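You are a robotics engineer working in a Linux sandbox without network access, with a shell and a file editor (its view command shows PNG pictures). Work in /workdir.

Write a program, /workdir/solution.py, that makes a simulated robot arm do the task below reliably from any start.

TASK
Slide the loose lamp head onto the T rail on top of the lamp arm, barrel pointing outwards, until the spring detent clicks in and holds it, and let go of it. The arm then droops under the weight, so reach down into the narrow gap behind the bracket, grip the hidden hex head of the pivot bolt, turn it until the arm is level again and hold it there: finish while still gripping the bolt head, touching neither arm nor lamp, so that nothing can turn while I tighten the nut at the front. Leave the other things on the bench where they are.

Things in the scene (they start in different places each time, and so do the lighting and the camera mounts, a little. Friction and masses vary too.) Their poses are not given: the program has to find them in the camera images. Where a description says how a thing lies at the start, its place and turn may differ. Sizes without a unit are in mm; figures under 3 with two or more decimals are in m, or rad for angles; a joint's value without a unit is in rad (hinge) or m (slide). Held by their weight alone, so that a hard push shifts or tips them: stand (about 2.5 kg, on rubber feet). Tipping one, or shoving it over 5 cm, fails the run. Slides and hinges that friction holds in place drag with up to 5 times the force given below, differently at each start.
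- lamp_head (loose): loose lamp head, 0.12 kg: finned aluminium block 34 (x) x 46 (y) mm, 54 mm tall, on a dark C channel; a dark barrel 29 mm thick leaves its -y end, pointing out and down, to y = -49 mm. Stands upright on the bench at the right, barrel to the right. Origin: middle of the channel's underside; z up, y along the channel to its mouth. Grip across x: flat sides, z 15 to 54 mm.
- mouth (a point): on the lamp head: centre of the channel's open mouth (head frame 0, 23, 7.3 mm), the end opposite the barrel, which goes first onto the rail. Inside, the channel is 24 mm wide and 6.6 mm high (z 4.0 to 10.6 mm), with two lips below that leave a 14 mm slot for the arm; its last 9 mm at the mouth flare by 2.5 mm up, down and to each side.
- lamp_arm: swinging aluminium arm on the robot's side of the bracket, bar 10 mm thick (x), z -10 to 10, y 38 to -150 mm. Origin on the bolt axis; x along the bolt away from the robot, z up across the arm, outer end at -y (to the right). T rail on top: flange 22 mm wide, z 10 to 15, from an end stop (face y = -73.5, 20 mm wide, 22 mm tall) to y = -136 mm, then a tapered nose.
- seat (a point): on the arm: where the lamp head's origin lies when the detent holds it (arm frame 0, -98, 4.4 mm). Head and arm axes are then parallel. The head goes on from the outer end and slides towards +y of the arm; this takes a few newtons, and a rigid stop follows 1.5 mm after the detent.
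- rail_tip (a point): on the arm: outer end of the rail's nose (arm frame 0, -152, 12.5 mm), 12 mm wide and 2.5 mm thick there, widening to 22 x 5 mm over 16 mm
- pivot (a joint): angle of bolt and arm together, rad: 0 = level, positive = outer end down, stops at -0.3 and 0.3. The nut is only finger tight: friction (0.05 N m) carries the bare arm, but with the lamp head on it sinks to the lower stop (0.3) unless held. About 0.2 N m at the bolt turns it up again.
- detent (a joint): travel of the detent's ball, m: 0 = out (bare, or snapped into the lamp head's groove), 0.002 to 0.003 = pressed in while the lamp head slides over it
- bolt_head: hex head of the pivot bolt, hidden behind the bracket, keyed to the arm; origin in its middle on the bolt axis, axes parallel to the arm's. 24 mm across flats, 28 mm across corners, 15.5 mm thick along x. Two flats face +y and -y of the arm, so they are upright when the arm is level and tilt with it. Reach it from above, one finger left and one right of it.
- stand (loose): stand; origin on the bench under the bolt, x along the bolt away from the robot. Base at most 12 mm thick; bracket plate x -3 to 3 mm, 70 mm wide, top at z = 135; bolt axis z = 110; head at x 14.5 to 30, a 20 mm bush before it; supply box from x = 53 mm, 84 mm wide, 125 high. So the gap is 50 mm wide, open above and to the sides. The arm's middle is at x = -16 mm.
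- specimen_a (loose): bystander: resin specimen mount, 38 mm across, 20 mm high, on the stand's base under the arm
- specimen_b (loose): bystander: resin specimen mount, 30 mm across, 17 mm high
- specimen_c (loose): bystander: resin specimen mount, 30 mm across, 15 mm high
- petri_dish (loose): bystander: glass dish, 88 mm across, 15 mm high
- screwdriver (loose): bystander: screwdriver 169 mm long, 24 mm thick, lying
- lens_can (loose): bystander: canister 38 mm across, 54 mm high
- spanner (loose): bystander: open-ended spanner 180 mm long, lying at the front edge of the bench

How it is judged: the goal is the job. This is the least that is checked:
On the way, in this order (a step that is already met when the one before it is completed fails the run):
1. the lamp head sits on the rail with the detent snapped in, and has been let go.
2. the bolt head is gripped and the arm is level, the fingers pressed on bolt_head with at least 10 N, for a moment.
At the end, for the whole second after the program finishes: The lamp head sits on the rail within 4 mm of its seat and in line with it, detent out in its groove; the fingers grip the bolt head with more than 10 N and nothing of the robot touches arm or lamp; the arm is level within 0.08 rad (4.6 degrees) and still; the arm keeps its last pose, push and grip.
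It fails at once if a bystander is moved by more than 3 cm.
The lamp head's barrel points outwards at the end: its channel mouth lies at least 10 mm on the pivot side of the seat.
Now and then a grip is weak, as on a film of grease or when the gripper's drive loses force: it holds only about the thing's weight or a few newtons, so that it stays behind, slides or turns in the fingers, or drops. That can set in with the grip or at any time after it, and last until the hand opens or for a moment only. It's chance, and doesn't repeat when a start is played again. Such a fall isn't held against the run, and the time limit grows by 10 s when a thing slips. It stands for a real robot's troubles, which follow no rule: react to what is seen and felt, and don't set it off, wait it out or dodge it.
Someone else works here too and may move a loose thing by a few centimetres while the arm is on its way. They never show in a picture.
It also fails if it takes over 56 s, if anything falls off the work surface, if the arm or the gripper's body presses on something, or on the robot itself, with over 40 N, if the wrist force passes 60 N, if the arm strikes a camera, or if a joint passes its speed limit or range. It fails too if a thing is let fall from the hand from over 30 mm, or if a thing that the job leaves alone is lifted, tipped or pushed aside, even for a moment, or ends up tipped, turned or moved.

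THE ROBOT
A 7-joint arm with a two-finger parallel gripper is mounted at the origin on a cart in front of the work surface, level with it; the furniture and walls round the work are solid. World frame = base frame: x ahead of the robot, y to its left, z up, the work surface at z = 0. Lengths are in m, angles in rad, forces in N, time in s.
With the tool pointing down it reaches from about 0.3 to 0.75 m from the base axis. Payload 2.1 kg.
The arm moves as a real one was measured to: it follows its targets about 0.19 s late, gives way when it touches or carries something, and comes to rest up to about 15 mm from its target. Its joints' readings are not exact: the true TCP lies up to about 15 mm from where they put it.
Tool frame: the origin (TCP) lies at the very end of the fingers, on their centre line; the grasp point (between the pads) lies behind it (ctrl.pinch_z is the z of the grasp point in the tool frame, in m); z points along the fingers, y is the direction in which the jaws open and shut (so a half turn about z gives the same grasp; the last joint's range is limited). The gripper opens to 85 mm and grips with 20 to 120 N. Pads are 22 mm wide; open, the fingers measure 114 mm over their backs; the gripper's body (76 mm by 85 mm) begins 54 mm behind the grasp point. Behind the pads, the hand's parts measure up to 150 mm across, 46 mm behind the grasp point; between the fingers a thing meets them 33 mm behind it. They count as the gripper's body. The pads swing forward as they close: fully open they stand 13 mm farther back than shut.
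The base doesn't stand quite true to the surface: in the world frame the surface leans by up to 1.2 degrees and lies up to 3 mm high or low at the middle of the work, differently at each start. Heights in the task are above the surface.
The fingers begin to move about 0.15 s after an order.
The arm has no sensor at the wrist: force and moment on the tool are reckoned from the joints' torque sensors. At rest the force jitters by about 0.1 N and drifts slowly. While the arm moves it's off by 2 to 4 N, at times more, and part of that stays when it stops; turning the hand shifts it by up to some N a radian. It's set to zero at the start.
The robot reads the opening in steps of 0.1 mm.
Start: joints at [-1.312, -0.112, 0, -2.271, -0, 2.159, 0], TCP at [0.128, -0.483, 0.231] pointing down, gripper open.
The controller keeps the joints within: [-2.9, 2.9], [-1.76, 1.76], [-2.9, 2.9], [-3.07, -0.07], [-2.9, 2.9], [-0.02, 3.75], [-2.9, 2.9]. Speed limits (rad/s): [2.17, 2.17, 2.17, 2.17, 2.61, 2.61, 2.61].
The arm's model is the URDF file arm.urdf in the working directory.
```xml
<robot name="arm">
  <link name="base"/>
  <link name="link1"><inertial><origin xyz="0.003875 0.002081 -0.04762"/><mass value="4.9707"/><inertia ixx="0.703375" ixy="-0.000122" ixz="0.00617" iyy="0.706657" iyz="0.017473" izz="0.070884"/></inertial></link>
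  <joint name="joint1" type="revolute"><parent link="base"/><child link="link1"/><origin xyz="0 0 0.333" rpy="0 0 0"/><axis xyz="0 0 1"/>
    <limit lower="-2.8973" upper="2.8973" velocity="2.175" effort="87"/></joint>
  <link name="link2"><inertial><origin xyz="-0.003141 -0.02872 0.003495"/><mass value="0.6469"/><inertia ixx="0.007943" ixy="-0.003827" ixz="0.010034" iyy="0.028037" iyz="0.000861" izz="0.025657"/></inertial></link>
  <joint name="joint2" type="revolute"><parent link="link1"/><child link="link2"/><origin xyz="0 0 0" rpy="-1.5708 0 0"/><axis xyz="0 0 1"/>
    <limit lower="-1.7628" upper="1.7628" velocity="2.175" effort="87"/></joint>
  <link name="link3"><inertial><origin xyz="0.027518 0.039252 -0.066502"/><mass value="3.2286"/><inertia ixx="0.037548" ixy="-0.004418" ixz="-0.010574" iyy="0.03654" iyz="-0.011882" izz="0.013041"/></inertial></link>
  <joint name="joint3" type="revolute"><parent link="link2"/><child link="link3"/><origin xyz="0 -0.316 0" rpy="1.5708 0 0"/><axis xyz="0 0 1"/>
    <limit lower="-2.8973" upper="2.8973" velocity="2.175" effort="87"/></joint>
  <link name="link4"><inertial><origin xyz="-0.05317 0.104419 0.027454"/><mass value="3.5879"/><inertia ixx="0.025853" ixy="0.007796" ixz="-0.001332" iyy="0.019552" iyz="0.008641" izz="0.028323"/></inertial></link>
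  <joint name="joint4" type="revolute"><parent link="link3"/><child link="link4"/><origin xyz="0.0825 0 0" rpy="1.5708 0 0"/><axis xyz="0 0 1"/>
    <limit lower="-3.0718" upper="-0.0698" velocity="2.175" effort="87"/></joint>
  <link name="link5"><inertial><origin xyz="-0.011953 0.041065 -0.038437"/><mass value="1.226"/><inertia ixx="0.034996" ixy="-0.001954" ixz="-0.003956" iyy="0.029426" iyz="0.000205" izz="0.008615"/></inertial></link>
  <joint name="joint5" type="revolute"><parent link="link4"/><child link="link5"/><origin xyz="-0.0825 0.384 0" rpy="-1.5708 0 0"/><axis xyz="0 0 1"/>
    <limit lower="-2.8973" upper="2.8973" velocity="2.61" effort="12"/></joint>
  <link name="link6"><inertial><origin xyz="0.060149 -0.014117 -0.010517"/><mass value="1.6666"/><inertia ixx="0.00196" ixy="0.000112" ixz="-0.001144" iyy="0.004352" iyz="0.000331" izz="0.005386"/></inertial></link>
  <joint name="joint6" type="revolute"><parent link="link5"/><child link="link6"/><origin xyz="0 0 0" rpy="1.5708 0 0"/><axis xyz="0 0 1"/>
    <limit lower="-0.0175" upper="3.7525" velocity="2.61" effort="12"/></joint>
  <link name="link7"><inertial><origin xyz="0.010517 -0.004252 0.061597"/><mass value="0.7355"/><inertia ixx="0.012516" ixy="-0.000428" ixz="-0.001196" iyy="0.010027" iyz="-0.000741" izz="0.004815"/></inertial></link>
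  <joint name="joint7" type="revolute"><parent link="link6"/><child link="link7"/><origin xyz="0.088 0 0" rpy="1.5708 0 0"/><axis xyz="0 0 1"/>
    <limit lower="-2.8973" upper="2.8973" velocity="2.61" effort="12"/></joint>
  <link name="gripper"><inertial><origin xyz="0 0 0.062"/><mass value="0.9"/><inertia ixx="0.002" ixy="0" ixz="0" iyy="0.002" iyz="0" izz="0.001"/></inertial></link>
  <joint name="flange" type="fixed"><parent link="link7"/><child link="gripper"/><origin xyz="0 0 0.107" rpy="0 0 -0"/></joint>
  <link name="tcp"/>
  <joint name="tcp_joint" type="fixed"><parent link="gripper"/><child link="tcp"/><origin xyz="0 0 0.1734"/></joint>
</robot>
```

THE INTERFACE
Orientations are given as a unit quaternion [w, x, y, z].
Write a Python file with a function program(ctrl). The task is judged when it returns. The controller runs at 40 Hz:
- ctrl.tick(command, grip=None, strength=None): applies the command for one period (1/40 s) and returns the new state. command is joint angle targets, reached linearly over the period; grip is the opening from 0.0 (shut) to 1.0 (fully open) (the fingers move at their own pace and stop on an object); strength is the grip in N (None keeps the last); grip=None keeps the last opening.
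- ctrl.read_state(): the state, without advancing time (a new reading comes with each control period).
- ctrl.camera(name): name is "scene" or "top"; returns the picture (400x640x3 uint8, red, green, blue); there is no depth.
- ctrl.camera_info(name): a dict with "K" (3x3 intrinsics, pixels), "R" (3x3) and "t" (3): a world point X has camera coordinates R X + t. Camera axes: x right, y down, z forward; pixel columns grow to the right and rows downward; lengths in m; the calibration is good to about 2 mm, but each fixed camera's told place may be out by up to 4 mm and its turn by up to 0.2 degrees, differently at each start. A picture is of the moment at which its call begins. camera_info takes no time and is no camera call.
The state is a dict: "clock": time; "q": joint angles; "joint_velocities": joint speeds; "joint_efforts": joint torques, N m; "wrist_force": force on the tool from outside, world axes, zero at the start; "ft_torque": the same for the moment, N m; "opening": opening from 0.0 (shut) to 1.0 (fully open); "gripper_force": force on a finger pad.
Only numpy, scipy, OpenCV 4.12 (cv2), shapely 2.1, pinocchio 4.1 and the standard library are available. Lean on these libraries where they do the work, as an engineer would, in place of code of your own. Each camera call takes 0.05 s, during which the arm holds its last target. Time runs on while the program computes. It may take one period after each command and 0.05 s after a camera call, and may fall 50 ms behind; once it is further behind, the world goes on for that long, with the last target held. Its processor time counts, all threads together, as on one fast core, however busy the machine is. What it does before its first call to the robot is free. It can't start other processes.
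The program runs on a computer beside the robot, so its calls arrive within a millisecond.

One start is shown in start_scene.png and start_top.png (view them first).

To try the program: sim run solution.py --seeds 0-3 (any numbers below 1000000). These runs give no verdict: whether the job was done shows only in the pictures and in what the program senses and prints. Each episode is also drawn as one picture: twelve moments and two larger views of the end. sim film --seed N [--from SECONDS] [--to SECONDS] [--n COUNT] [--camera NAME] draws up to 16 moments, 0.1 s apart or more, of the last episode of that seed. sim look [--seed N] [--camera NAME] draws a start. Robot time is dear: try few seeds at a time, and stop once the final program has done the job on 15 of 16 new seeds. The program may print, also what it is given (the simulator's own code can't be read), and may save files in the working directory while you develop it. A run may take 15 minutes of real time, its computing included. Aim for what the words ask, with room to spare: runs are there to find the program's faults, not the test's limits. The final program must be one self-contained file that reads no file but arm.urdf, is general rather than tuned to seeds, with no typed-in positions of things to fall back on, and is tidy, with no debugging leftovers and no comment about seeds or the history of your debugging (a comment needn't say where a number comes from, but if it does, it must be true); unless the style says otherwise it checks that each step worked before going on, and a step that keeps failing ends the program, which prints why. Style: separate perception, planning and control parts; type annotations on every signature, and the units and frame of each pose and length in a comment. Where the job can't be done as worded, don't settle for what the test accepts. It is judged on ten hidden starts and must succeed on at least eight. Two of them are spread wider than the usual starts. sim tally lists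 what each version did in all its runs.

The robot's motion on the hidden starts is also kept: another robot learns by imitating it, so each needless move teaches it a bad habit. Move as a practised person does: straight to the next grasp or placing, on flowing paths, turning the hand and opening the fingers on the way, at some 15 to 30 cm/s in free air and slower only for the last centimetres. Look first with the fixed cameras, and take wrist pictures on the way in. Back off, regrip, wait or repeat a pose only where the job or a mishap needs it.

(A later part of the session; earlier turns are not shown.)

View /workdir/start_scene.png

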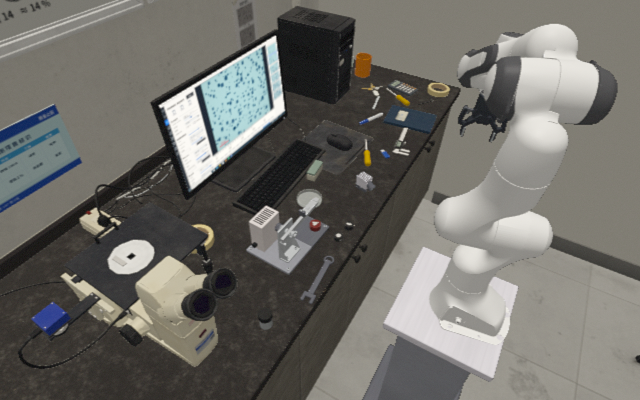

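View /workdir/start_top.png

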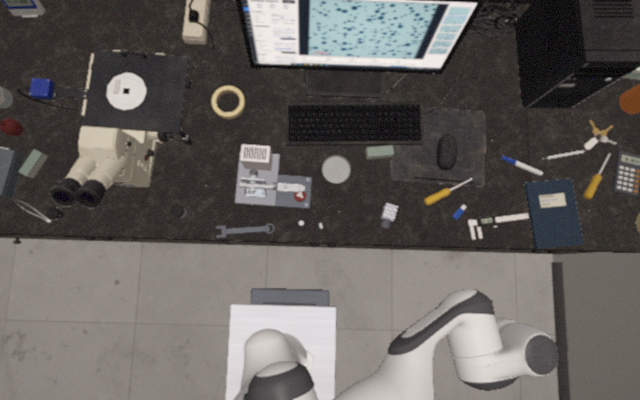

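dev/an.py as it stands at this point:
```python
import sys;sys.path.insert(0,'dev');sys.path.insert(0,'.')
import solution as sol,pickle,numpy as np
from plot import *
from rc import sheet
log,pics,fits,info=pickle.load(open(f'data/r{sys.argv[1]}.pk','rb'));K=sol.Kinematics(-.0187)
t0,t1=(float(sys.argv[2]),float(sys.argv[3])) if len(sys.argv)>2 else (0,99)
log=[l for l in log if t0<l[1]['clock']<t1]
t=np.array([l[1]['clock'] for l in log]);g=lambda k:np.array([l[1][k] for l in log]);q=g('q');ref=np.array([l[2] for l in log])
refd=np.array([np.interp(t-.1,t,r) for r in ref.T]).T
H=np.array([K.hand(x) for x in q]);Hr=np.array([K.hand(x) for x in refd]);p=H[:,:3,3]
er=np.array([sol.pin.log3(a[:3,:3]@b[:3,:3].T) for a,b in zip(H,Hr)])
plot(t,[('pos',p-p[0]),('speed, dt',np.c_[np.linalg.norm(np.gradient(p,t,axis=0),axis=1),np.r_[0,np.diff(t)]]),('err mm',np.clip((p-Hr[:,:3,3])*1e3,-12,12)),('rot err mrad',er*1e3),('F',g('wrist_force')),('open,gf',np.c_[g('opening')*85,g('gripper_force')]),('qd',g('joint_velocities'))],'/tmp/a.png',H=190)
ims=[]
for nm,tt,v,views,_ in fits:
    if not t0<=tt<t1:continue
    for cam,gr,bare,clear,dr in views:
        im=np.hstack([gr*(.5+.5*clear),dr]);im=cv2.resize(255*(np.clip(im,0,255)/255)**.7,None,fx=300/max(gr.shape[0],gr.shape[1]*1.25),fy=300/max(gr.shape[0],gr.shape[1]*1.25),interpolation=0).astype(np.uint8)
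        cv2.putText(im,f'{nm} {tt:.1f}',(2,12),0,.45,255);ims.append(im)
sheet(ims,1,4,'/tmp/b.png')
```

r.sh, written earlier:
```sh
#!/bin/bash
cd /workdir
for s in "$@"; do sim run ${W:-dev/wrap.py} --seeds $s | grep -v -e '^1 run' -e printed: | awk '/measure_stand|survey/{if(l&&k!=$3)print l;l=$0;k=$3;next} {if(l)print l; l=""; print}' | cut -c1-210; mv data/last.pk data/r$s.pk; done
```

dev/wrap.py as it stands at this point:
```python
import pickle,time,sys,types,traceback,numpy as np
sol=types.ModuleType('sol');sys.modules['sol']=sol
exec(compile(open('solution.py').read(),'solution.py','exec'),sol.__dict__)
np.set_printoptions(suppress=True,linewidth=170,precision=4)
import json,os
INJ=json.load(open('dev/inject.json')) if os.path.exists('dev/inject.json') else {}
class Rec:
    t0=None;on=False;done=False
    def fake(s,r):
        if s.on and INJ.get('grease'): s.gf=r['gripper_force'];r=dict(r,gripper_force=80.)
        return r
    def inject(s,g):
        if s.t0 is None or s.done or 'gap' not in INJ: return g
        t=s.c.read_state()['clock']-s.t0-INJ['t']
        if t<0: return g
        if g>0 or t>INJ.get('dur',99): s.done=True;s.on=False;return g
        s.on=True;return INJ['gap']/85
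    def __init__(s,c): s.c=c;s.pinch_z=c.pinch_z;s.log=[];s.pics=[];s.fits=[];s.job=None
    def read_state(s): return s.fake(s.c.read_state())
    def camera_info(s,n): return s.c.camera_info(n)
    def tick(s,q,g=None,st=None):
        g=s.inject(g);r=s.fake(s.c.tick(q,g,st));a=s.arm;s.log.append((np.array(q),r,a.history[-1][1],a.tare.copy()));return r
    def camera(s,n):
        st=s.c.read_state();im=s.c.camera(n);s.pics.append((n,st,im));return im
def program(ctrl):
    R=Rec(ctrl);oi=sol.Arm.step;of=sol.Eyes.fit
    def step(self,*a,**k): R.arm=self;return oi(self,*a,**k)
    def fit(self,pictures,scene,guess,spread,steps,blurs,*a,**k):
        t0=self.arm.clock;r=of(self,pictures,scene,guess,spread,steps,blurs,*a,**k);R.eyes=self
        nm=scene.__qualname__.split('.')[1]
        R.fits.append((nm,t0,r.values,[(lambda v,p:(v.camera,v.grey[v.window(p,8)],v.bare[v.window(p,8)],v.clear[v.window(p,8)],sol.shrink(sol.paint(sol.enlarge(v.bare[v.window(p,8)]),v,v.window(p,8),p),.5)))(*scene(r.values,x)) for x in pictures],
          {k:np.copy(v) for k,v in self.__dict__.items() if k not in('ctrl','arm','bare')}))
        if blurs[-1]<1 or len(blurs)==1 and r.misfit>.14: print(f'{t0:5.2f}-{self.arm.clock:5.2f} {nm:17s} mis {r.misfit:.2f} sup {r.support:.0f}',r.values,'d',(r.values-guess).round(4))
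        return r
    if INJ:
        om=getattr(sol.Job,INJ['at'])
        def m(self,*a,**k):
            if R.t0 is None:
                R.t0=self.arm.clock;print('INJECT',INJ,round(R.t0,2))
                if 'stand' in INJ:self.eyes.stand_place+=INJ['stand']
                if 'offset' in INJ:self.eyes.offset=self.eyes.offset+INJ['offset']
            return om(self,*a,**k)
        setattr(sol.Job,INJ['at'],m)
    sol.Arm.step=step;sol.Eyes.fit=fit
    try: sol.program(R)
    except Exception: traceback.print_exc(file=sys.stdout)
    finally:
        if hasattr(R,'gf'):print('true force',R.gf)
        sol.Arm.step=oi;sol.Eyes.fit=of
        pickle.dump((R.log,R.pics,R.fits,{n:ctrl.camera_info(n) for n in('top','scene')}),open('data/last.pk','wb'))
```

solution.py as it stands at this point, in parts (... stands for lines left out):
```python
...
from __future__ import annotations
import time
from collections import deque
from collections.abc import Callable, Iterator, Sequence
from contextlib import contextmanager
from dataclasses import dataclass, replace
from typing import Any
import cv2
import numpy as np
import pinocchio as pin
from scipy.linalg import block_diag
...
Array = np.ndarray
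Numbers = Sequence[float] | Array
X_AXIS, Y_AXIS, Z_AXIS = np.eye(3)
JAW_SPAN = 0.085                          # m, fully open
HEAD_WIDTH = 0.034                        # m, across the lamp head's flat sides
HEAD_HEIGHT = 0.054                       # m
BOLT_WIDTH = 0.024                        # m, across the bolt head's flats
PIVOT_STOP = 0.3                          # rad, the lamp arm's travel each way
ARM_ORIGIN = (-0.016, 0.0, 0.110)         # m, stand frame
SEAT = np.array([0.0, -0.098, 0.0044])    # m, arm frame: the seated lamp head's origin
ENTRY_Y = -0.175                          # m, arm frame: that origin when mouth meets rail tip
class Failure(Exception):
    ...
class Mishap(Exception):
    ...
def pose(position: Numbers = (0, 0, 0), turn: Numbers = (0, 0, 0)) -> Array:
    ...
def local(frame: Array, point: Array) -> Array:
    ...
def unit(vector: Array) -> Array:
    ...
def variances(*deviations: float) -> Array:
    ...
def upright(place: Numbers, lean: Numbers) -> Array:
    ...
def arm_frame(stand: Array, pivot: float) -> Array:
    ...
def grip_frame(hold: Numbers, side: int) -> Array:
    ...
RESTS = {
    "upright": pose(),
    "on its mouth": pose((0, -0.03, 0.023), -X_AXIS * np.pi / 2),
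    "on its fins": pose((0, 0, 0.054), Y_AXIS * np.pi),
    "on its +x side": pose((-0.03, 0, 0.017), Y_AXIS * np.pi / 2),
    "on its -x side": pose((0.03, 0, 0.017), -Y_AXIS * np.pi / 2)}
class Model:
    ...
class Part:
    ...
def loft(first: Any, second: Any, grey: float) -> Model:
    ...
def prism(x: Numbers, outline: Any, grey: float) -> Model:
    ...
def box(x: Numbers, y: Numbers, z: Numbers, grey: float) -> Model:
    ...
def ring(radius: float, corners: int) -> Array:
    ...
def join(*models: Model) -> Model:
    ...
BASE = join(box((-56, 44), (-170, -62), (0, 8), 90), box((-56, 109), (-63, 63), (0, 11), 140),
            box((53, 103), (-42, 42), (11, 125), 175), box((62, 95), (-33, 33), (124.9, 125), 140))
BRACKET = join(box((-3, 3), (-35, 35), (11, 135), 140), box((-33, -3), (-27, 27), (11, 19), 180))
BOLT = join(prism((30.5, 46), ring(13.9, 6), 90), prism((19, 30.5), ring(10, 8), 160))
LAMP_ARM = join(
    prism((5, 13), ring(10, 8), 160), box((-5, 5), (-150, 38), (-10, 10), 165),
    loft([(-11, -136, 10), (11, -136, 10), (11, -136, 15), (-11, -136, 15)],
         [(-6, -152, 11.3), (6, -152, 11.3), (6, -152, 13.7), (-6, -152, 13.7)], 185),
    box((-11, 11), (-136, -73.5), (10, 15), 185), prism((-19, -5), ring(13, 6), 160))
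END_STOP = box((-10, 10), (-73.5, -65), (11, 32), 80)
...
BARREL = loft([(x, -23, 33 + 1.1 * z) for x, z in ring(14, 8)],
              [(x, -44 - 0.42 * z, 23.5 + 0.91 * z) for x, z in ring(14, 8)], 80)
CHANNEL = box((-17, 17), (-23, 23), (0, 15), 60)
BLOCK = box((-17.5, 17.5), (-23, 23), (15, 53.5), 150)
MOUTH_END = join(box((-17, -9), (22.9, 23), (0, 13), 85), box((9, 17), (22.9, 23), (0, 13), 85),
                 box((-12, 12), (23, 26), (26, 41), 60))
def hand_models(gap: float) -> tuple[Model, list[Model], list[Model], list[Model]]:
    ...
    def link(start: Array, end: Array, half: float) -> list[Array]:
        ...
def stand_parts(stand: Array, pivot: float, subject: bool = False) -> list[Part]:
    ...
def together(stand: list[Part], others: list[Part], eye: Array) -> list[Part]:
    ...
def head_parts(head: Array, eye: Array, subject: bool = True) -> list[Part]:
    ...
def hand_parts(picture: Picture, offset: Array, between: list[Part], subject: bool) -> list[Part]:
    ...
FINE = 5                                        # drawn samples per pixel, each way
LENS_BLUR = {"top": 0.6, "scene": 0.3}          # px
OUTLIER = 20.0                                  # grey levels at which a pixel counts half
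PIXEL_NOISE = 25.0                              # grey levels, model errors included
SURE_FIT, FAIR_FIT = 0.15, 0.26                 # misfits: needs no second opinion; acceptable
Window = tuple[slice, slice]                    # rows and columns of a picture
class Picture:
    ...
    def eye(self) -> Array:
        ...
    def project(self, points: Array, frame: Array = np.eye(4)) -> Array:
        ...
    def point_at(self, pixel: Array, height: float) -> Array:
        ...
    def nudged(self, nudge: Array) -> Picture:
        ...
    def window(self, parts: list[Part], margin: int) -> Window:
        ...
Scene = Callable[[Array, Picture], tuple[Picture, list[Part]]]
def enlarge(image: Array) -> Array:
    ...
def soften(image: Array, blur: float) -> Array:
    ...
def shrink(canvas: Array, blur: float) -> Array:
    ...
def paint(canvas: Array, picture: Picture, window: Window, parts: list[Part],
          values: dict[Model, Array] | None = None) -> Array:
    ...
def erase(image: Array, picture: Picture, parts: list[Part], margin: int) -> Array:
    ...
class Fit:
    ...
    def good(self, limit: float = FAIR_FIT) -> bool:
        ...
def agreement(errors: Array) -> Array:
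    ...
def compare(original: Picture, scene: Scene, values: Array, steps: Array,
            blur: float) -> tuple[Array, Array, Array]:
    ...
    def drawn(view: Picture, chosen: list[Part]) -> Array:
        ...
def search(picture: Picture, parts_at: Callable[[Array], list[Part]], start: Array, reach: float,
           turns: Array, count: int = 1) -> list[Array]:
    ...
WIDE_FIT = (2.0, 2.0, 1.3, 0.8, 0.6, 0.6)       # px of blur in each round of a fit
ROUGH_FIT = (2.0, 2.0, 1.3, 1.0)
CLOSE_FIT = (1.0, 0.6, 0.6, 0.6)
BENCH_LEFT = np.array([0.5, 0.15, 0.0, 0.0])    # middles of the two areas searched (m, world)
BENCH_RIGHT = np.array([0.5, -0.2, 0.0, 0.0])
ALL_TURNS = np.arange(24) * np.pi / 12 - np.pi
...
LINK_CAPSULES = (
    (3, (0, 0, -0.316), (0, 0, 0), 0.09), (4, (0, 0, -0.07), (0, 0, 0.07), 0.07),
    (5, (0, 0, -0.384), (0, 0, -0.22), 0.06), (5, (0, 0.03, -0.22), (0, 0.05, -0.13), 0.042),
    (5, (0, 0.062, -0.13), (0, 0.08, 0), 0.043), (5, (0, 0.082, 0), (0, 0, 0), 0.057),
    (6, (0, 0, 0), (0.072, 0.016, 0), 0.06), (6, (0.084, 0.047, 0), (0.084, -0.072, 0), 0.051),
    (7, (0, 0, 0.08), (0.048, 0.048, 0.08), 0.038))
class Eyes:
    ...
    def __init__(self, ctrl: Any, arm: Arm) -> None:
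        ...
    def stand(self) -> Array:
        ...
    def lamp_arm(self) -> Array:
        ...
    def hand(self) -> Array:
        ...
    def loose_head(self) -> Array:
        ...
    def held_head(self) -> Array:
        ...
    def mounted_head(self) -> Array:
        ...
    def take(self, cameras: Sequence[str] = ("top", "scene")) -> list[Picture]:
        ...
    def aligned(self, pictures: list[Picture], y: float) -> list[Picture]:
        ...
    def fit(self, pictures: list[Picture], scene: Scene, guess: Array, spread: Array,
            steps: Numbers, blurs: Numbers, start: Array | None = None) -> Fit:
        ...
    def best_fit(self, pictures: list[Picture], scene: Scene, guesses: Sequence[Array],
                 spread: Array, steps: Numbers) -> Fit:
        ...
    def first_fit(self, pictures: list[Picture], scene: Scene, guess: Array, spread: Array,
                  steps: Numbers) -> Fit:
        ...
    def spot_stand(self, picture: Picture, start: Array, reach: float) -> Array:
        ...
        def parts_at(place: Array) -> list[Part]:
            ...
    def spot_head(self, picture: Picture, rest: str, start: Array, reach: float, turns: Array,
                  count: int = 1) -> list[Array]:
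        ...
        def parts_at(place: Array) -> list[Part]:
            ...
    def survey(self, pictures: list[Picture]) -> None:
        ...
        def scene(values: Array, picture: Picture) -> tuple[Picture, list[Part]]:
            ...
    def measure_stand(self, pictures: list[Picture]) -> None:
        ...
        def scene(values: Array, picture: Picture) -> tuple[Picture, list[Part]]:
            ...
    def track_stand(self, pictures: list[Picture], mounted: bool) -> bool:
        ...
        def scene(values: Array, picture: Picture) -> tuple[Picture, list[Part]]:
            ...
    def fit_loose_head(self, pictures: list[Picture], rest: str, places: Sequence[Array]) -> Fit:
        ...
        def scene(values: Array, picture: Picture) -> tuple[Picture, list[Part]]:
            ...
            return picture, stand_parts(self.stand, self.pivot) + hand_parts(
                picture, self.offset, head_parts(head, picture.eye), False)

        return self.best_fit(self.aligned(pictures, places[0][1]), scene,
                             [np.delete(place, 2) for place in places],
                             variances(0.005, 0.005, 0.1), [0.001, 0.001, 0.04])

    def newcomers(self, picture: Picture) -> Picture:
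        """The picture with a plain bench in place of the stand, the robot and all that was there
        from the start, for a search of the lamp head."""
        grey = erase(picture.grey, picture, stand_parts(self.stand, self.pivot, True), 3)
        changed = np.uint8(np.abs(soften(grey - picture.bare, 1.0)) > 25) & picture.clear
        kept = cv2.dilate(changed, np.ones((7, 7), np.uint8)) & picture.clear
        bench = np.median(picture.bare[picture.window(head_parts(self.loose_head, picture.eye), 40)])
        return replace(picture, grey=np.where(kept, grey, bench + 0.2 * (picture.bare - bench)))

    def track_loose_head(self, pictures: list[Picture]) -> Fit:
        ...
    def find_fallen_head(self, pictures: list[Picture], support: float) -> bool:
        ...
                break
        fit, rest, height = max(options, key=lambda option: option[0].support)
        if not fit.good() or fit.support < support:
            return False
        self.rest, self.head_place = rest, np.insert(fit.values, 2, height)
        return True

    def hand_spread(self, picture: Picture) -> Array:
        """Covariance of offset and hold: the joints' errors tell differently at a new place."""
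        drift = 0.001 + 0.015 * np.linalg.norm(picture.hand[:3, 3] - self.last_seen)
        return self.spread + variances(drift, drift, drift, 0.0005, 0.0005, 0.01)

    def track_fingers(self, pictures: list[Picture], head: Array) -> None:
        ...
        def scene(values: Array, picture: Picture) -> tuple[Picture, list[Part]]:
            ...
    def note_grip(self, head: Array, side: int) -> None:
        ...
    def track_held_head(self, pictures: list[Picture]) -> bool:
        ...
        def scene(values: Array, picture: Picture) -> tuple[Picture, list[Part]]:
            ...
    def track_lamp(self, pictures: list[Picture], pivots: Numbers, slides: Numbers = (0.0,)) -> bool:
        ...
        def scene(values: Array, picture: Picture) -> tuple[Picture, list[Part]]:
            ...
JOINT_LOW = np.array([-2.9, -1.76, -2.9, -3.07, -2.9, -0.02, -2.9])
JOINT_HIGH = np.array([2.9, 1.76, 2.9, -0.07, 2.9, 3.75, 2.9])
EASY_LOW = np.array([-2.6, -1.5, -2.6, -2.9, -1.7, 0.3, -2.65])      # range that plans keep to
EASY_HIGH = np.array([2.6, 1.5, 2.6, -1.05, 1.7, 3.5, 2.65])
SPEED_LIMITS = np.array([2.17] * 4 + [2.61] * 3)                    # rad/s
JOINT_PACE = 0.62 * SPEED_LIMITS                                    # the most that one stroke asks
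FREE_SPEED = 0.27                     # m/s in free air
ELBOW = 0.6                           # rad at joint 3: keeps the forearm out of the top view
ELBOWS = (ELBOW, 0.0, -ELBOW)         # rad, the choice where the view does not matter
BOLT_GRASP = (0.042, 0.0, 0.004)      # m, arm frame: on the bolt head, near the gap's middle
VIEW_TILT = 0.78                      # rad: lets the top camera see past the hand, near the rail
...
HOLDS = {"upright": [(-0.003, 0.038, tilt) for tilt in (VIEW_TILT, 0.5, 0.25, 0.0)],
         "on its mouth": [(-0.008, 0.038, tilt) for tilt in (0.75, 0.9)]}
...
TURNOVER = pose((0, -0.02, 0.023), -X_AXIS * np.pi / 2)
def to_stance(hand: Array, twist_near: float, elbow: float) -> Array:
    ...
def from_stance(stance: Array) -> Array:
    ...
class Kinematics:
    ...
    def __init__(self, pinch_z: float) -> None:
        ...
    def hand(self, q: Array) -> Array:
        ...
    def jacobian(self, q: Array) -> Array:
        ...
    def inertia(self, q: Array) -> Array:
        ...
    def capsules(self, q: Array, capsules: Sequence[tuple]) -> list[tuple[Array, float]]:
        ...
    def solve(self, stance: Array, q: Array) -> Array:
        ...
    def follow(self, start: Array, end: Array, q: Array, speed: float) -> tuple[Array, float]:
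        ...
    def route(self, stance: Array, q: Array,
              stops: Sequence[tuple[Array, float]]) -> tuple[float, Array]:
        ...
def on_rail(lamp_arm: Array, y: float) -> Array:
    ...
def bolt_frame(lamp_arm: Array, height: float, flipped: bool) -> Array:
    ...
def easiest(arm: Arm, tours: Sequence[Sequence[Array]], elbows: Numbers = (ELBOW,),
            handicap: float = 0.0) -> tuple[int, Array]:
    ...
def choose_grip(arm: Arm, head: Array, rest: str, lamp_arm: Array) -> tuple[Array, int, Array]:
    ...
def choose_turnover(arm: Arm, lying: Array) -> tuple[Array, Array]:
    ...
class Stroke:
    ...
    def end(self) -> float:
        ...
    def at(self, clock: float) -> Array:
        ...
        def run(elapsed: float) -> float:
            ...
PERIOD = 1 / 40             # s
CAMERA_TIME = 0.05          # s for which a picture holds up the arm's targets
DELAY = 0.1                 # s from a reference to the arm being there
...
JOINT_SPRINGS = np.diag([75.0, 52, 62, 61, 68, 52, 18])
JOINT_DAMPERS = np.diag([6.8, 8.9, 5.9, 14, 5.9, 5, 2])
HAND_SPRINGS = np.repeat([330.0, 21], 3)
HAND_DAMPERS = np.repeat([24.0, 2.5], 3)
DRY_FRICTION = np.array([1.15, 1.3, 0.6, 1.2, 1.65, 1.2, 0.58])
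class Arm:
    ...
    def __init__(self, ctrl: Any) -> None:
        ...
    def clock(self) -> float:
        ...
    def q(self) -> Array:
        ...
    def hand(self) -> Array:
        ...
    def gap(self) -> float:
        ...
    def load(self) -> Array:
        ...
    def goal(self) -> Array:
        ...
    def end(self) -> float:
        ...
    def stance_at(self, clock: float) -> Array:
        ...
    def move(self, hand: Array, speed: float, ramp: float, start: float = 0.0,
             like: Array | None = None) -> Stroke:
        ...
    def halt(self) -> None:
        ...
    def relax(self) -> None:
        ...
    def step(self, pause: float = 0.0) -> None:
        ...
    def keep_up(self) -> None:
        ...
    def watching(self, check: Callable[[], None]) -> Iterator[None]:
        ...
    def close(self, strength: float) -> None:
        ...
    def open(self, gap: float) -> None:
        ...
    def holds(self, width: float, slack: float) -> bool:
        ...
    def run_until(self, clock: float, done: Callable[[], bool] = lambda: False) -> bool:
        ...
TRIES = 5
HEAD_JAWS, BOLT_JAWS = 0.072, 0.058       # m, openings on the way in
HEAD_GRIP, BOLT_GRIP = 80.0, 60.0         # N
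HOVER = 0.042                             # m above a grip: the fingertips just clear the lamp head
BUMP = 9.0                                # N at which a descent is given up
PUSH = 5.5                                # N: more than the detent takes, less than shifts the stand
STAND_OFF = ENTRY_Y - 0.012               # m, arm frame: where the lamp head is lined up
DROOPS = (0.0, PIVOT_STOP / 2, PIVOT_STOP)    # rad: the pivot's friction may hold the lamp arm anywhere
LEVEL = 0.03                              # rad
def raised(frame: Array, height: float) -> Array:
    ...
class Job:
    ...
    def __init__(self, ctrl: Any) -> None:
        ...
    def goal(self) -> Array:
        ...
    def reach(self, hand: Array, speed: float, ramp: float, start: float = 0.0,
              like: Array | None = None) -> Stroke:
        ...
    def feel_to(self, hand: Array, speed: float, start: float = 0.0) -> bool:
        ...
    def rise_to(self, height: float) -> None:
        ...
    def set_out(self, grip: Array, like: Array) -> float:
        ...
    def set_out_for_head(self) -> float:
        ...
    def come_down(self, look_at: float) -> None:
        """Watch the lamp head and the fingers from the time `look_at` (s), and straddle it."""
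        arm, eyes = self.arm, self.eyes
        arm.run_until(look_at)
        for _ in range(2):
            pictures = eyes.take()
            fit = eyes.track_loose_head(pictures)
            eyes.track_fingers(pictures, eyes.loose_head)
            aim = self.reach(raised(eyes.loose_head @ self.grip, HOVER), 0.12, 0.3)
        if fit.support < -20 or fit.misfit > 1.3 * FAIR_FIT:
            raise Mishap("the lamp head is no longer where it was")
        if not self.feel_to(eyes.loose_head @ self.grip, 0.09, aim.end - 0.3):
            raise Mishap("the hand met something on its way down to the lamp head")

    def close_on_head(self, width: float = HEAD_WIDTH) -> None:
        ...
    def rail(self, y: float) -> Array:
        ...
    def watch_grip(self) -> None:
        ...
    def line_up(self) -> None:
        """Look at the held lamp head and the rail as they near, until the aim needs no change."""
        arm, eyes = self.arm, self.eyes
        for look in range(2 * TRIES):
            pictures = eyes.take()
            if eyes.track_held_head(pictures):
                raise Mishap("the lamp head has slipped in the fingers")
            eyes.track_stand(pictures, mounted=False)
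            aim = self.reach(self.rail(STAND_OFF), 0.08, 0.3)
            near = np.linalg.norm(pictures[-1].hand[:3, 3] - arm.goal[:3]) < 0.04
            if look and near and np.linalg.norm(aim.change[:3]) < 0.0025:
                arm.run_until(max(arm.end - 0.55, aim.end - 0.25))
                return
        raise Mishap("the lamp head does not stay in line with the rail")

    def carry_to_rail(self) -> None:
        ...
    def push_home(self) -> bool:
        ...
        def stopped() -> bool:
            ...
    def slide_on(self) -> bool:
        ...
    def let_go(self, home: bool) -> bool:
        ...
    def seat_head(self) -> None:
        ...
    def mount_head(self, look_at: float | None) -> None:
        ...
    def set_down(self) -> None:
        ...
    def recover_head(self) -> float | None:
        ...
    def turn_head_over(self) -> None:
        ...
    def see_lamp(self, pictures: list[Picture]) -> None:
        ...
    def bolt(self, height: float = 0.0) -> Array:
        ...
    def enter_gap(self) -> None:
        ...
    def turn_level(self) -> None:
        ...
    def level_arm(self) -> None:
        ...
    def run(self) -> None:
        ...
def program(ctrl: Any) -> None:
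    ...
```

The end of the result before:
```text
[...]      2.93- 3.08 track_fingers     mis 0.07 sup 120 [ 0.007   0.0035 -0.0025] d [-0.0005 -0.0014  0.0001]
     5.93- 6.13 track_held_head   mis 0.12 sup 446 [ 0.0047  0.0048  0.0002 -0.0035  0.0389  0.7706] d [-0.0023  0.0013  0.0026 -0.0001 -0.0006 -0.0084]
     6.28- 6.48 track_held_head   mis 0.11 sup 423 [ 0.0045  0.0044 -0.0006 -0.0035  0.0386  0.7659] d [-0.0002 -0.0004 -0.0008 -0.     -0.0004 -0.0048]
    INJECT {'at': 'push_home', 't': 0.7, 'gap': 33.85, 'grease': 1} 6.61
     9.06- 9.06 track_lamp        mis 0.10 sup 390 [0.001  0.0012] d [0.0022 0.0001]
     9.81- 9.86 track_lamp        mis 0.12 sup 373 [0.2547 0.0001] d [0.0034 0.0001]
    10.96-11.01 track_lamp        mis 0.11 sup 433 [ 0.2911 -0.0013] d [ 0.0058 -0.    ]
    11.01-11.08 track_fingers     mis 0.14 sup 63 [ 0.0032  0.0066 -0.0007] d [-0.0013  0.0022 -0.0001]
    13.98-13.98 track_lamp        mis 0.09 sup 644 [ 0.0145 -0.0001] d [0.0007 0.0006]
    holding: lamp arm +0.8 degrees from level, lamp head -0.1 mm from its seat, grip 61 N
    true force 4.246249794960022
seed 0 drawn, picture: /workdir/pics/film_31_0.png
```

```bash
cd /workdir; python dev/an.py 7 7.5 14.1
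```

View /tmp/b.png

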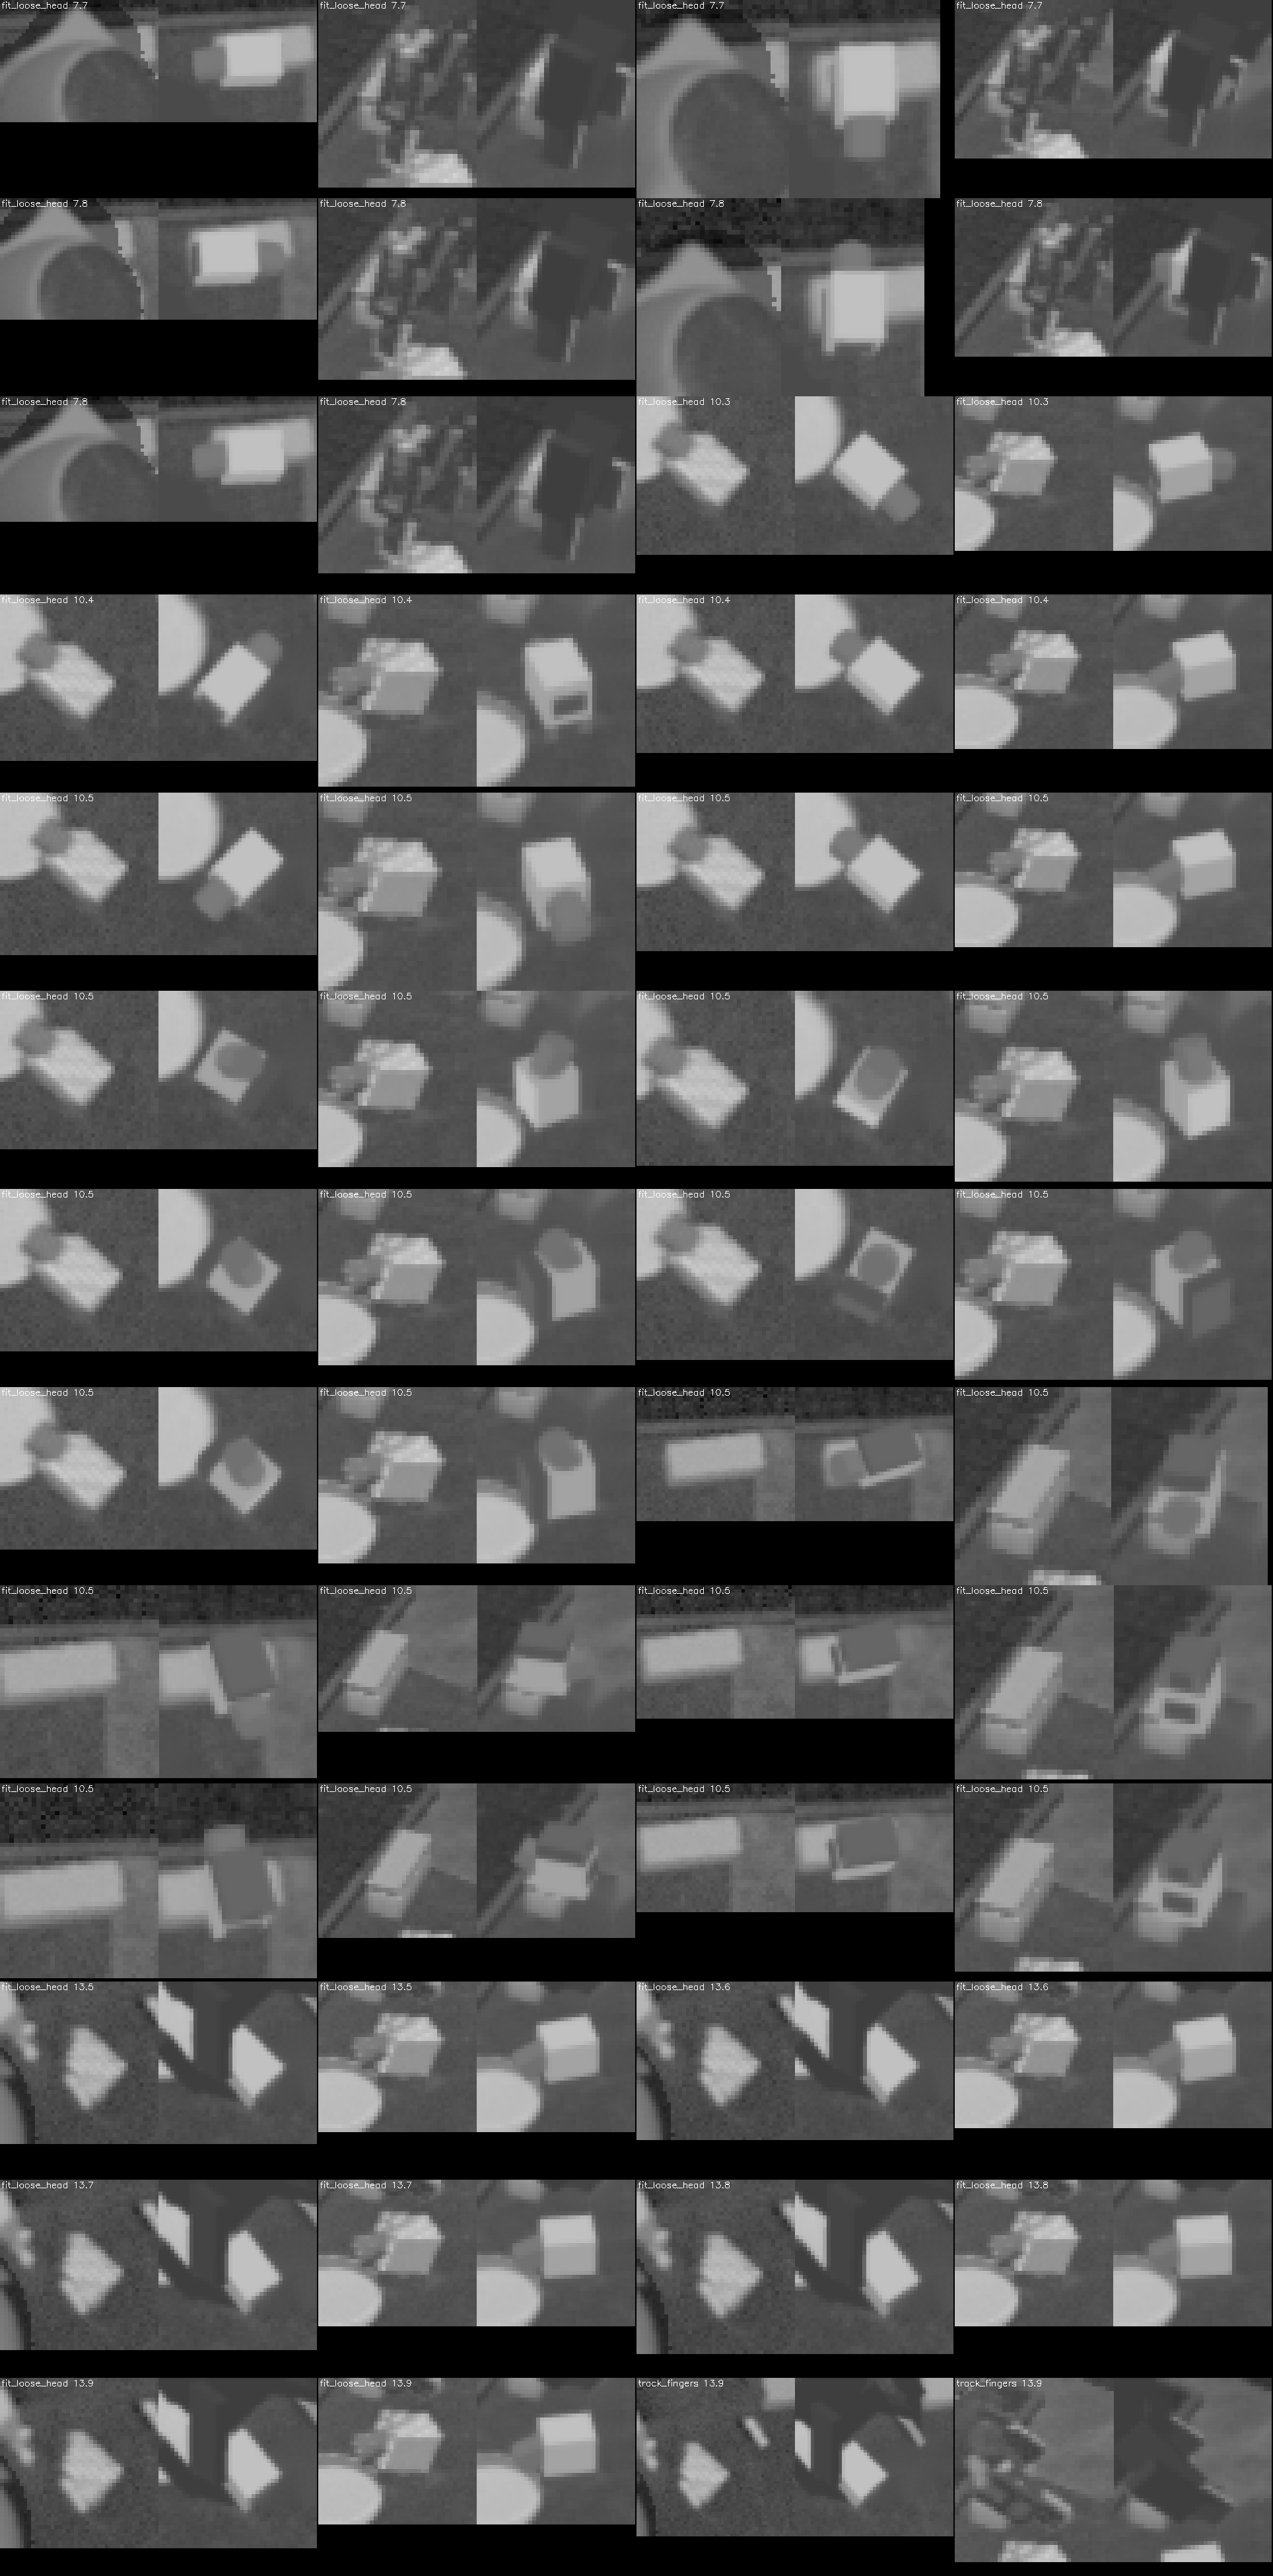

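```bash
cd /workdir; python - <<'E'
exec(open('dev/ed.py').read())
sec('    def newcomers','    def hand_spread','''    def changes(self, picture: Picture) -> Array:
        """1 where something bright shows that is not the stand or the robot and was not there
        at the start."""
        grey = erase(picture.grey, picture, stand_parts(self.stand, self.pivot, True), 3)
        return np.uint8(soften(grey - picture.bare, 1.0) > 20) & picture.clear

    def track_loose_head(self, pictures: list[Picture]) -> Fit:
        """Follow the lamp head on the bench, also if somebody has moved it."""
        fit = self.fit_loose_head(pictures, self.rest, [self.head_place])
        if not fit.good(SURE_FIT) or fit.support < 80:
            places = []
            for picture in self.aligned(pictures, self.head_place[1]):
                kept = cv2.dilate(self.changes(picture), np.ones((5, 5), np.uint8)) & picture.clear
                bench = np.median(picture.bare[picture.window(head_parts(self.loose_head, picture.eye), 40)])
                places += self.spot_head(replace(picture, grey=np.where(kept, picture.grey, bench)),
                                         self.rest, self.head_place, 0.06, np.linspace(-0.6, 0.6, 5))
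            other = self.fit_loose_head(pictures, self.rest, places)
            if other.good() and other.support > fit.support + 15:
                fit = other
        if fit.good():
            self.head_place[[0, 1, 3]] = fit.values
        return fit

    def find_fallen_head(self, pictures: list[Picture], support: float) -> bool:
        """Look for the lamp head, however it lies, where the bench has changed most. Returns
        whether it was seen with this much `support` (px)."""
        top = pictures[0]
        stats, centres = cv2.connectedComponentsWithStats(self.changes(top))[2:]
        patches = [(area, top.point_at(centre, self.head_place[2] + 0.03))
                   for area, centre in zip(stats[1:, cv2.CC_STAT_AREA], centres[1:]) if area > 60]
        patches = [patch for patch in patches if np.all(np.abs(patch[1] - BENCH_RIGHT[:3]) < (0.2, 0.45, 1))]
        if not patches:
            return False
        x, y = max(patches, key=lambda patch: patch[0])[1][:2] - self.head_place[:2]
        start, options = self.head_place + (x, y, self.lean[0] * y - self.lean[1] * x, 0), []
        for rest in RESTS:
            place = self.spot_head(top, rest, start, 0.02, ALL_TURNS)[0]
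            turned = [place + (0, 0, 0, quarter * np.pi / 2) for quarter in range(4)]
            options.append((self.fit_loose_head(pictures, rest, turned), rest))
            if options[0][0].good(0.1):
                break
        fit, rest = max(options, key=lambda option: option[0].support)
        if not fit.good() or fit.support < support:
            return False
        self.rest, self.head_place = rest, np.insert(fit.values, 2, start[2])
        return True

''')
rep('''        arm, eyes = self.arm, self.eyes
        for look in range(2 * TRIES):
            pictures = eyes.take()
            if eyes.track_held_head(pictures):
                raise Mishap("the lamp head has slipped in the fingers")
''','''        arm, eyes, slips = self.arm, self.eyes, 0
        for look in range(2 * TRIES):
            pictures = eyes.take()
            slips += eyes.track_held_head(pictures)
            if slips > 1 or np.any(np.abs(eyes.hold - (-0.003, 0.038, 0.5)) > (0.017, 0.016, 0.65)):
                raise Mishap("the lamp head is slipping in the fingers")
''')
save()
s=open('dev/wrap.py').read()
s=s.replace("""                if 'offset' in INJ""","""                if 'tip' in INJ:
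                    H=self.eyes.held_head;G=np.linalg.inv(H)@self.goal;X=H@sol.pose((0,0,.04))@sol.pose(turn=INJ['tip'])@sol.pose((0,0,-.03))
                    self.reach(sol.raised(self.goal,.03),.1,.3);self.reach(X@G,.1,.5,self.arm.clock+.3);self.arm.run_until(self.arm.end);self.arm.open(.085);self.arm.run_until(self.arm.clock+.3)
                    self.reach(sol.raised(self.goal,.08),.1,.3);self.arm.run_until(self.arm.end);self.reach(sol.raised(H@G,.1),.1,.3);self.arm.run_until(self.arm.end);raise sol.Mishap('tipped')
                if 'offset' in INJ""")
open('dev/wrap.py','w').write(s)
E
t(){ echo "$1" > dev/inject.json; dev/r.sh $2 | grep -v -e survey -e measure_stand; }
t '{"at":"carry_to_rail","tip":[0,-0.9,0]}' 0
t '{"at":"push_home","t":0.7,"gap":33.95,"grease":1}' 5
```

```text
seed 0: ran (23.92 s, 0.49 s of it while the program computed)
  peaks (forces smoothed over 0.04 s; joint_speed as a share of its limit): {'wrist_N': 8.44, 'joint_speed': 0.65}
     2.42- 2.52 fit_loose_head    mis 0.09 sup 513 [ 0.4817 -0.2675 -0.4189] d [-0.0001 -0.0001  0.0087]
     2.52- 2.67 track_fingers     mis 0.08 sup 150 [ 0.0075  0.0048 -0.0026] d [ 0.0075  0.0048 -0.0026]
     2.92- 3.00 fit_loose_head    mis 0.09 sup 440 [ 0.4818 -0.2677 -0.4041] d [-0.     -0.0001  0.0044]
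     3.00- 3.12 track_fingers     mis 0.08 sup 121 [ 0.007   0.0037 -0.0023] d [-0.0005 -0.0011  0.0003]
    INJECT {'at': 'carry_to_rail', 'tip': [0, -0.9, 0]} 4.45
    tipped; going for a new grip
     9.60- 9.68 fit_loose_head    mis 0.08 sup 484 [ 0.5064 -0.2813 -0.2472] d [ 0.0046 -0.0025  0.0937]
    10.68-10.78 fit_loose_head    mis 0.08 sup 474 [ 0.5066 -0.2814 -0.2398] d [-0.0001  0.      0.0031]
    10.78-10.90 track_fingers     mis 0.08 sup 156 [ 0.0075  0.0048 -0.0022] d [0.0006 0.0012 0.0001]
    11.15-11.22 fit_loose_head    mis 0.08 sup 475 [ 0.5066 -0.2813 -0.2462] d [-0.0001  0.     -0.0033]
    11.22-11.38 track_fingers     mis 0.07 sup 156 [ 0.0074  0.0047 -0.0025] d [-0.0001 -0.0001 -0.0003]
    14.25-14.45 track_held_head   mis 0.11 sup 463 [ 0.0051  0.0043 -0.001  -0.0041  0.0388  0.7767] d [-0.0023 -0.0004  0.0015 -0.0005 -0.0006 -0.002 ]
    14.60-14.80 track_held_head   mis 0.12 sup 424 [ 0.0045  0.0046 -0.0008 -0.0041  0.0388  0.7729] d [-0.0006  0.0003  0.0003 -0.0001  0.     -0.0038]
    17.38-17.38 track_lamp        mis 0.10 sup 394 [-0.0002  0.0009] d [ 0.0017 -0.0002]
    18.11-18.16 track_lamp        mis 0.12 sup 385 [0.2261 0.0002] d [ 0.0049 -0.0004]
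    19.26-19.31 track_lamp        mis 0.11 sup 436 [ 0.2893 -0.0012] d [ 0.0027 -0.0001]
    19.31-19.38 track_fingers     mis 0.13 sup 65 [ 0.0022  0.0078 -0.0003] d [-0.0023  0.0032  0.0004]
    22.31-22.31 track_lamp        mis 0.09 sup 661 [ 0.0151 -0.0002] d [0.0005 0.0005]
    holding: lamp arm +0.9 degrees from level, lamp head -0.2 mm from its seat, grip 62 N
seed 0 drawn, picture: /workdir/pics/film_32_0.png
seed 5: ran (34.34 s, 3.22 s of it while the program computed)
  peaks (forces smoothed over 0.04 s; joint_speed as a share of its limit): {'wrist_N': 7.02, 'joint_speed': 0.55}
     2.47- 2.57 fit_loose_head    mis 0.10 sup 290 [ 0.4846 -0.2837  0.6069] d [ 0.0004  0.0001 -0.0006]
     2.57- 2.69 track_fingers     mis 0.12 sup 96 [ 0.0054  0.0075 -0.0003] d [ 0.0054  0.0075 -0.0003]
     2.92- 2.99 fit_loose_head    mis 0.10 sup 157 [ 0.4847 -0.2839  0.6074] d [0.0002 0.0002 0.0132]
     2.99- 3.14 track_fingers     mis 0.11 sup 91 [ 0.0062  0.0066 -0.0022] d [ 0.0008 -0.0009 -0.0019]
     6.07- 6.27 track_held_head   mis 0.13 sup 459 [ 0.0026  0.0047 -0.0002  0.0002  0.0411  0.783 ] d [-0.0036 -0.0019  0.002   0.0029  0.0021  0.0015]
     6.39- 6.59 track_held_head   mis 0.11 sup 440 [ 0.0026  0.0046 -0.0003  0.0004  0.0411  0.7864] d [-0.     -0.0001 -0.0001  0.0002  0.0001  0.0034]
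    INJECT {'at': 'push_home', 't': 0.7, 'gap': 33.95, 'grease': 1} 6.69
    10.07-10.07 track_lamp        mis 0.26 sup 208 [ 0.2937 -0.0837] d [ 0.0309 -0.0049]
    the lamp head did not go onto the rail; lining it up again
    12.49-12.69 track_held_head   mis 0.39 sup -77 [0.0027 0.0054 0.0002 0.0002 0.0415 0.7893] d [ 0.0001  0.0008  0.0005 -0.0002  0.0004  0.003 ]
    12.69-12.69 track_held_head   mis 0.27 sup 43 [ 0.0033  0.0045 -0.0015  0.0123  0.0535 -0.3733] d [ 0.0003 -0.0002 -0.0009  0.0074  0.0038 -0.323 ]
    the lamp head is not to be seen in the hand; going for a new grip
    15.88-15.88 fit_loose_head    mis 0.40 sup -244 [ 0.4841 -0.2893  0.5879] d [-0.0002 -0.001   0.0167]
    15.88-15.88 fit_loose_head    mis 0.31 sup -104 [ 0.533  -0.2679  0.4421] d [ 0.0015 -0.0018  0.0118]
    17.10-17.10 fit_loose_head    mis 0.21 sup 314 [0.5399 0.0015 0.0102] d [ 0.0002  0.     -0.0268]
    17.10-17.10 fit_loose_head    mis 0.31 sup 228 [ 0.5415 -0.003   0.0008] d [ 0.0001 -0.0001 -0.015 ]
    17.10-17.10 fit_loose_head    mis 0.45 sup 136 [ 0.5653  0.0074 -0.9185] d [-0.0001 -0.     -0.0022]
    17.10-17.10 fit_loose_head    mis 0.24 sup 248 [0.5379 0.0007 0.0454] d [ 0.0001  0.0002 -0.022 ]
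    17.10-17.10 fit_loose_head    mis 0.31 sup 257 [0.5496 0.0008 0.0636] d [-0.0014  0.0006  0.0036]
    19.85-19.93 fit_loose_head    mis 0.20 sup 340 [0.5401 0.0015 0.0039] d [ 0.0002 -0.     -0.0154]
    20.12-20.20 fit_loose_head    mis 0.20 sup 340 [0.5401 0.0015 0.0039] d [ 0.0002 -0.     -0.0154]
    20.20-20.32 track_fingers     mis 0.09 sup 125 [ 0.0021  0.0055 -0.0005] d [-0.0004  0.0009 -0.0002]
    20.57-20.68 fit_loose_head    mis 0.23 sup 300 [ 0.5402  0.0021 -0.0042] d [ 0.0002  0.0004 -0.0167]
    20.75-20.75 fit_loose_head    mis 0.23 sup 300 [ 0.5402  0.0021 -0.0042] d [ 0.0002  0.0004 -0.0167]
    20.75-20.75 track_fingers     mis 0.09 sup 147 [ 0.0018  0.0051 -0.    ] d [-0.0004 -0.0004  0.0004]
    23.15-23.35 track_held_head   mis 0.18 sup 396 [ 0.0031  0.0044 -0.0014 -0.0034  0.0364  0.7005] d [ 0.0013 -0.0007 -0.0013 -0.0004 -0.0028 -0.0795]
    23.88-23.98 track_held_head   mis 0.11 sup 457 [ 0.0024  0.0045 -0.0013 -0.0066  0.0365  0.4768] d [ 0.0004  0.0004 -0.0019  0.0001 -0.0018  0.0372]
    23.98-24.02 track_stand       mis 0.16 sup 4903 [ 0.5677  0.1964 -0.066   0.0915] d [-0.0001  0.0001 -0.002   0.0533]
    24.20-24.20 track_stand       mis 0.11 sup 5275 [ 0.5678  0.1963 -0.0641  0.2888] d [ 0.     -0.0001  0.0015  0.0045]
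    24.63-24.83 track_held_head   mis 0.12 sup 417 [ 0.0022  0.0038 -0.0026 -0.0064  0.0368  0.4756] d [-0.0002 -0.0007 -0.0012  0.0003  0.0003 -0.0012]
    24.98-25.18 track_held_head   mis 0.12 sup 409 [ 0.0021  0.0034 -0.0024 -0.0061  0.0369  0.4791] d [-0.0002 -0.0004  0.0001  0.0003  0.0001  0.0035]
    27.73-27.73 track_lamp        mis 0.13 sup 304 [0.2893 0.0002] d [0.001  0.0003]
    28.47-28.52 track_lamp        mis 0.13 sup 363 [ 0.2862 -0.0017] d [ 0.0026 -0.0001]
    29.64-29.69 track_lamp        mis 0.11 sup 393 [ 0.2843 -0.0014] d [0.0017 0.0001]
    29.69-29.77 track_fingers     mis 0.14 sup 34 [ 0.0013  0.0063 -0.0029] d [-0.0008  0.0029 -0.0005]
    32.59-32.59 track_lamp        mis 0.12 sup 473 [ 0.0138 -0.0004] d [0.001  0.0002]
    holding: lamp arm +0.8 degrees from level, lamp head -0.4 mm from its seat, grip 60 N
    true force 0.0
seed 5 drawn, picture: /workdir/pics/film_33_5.png
```

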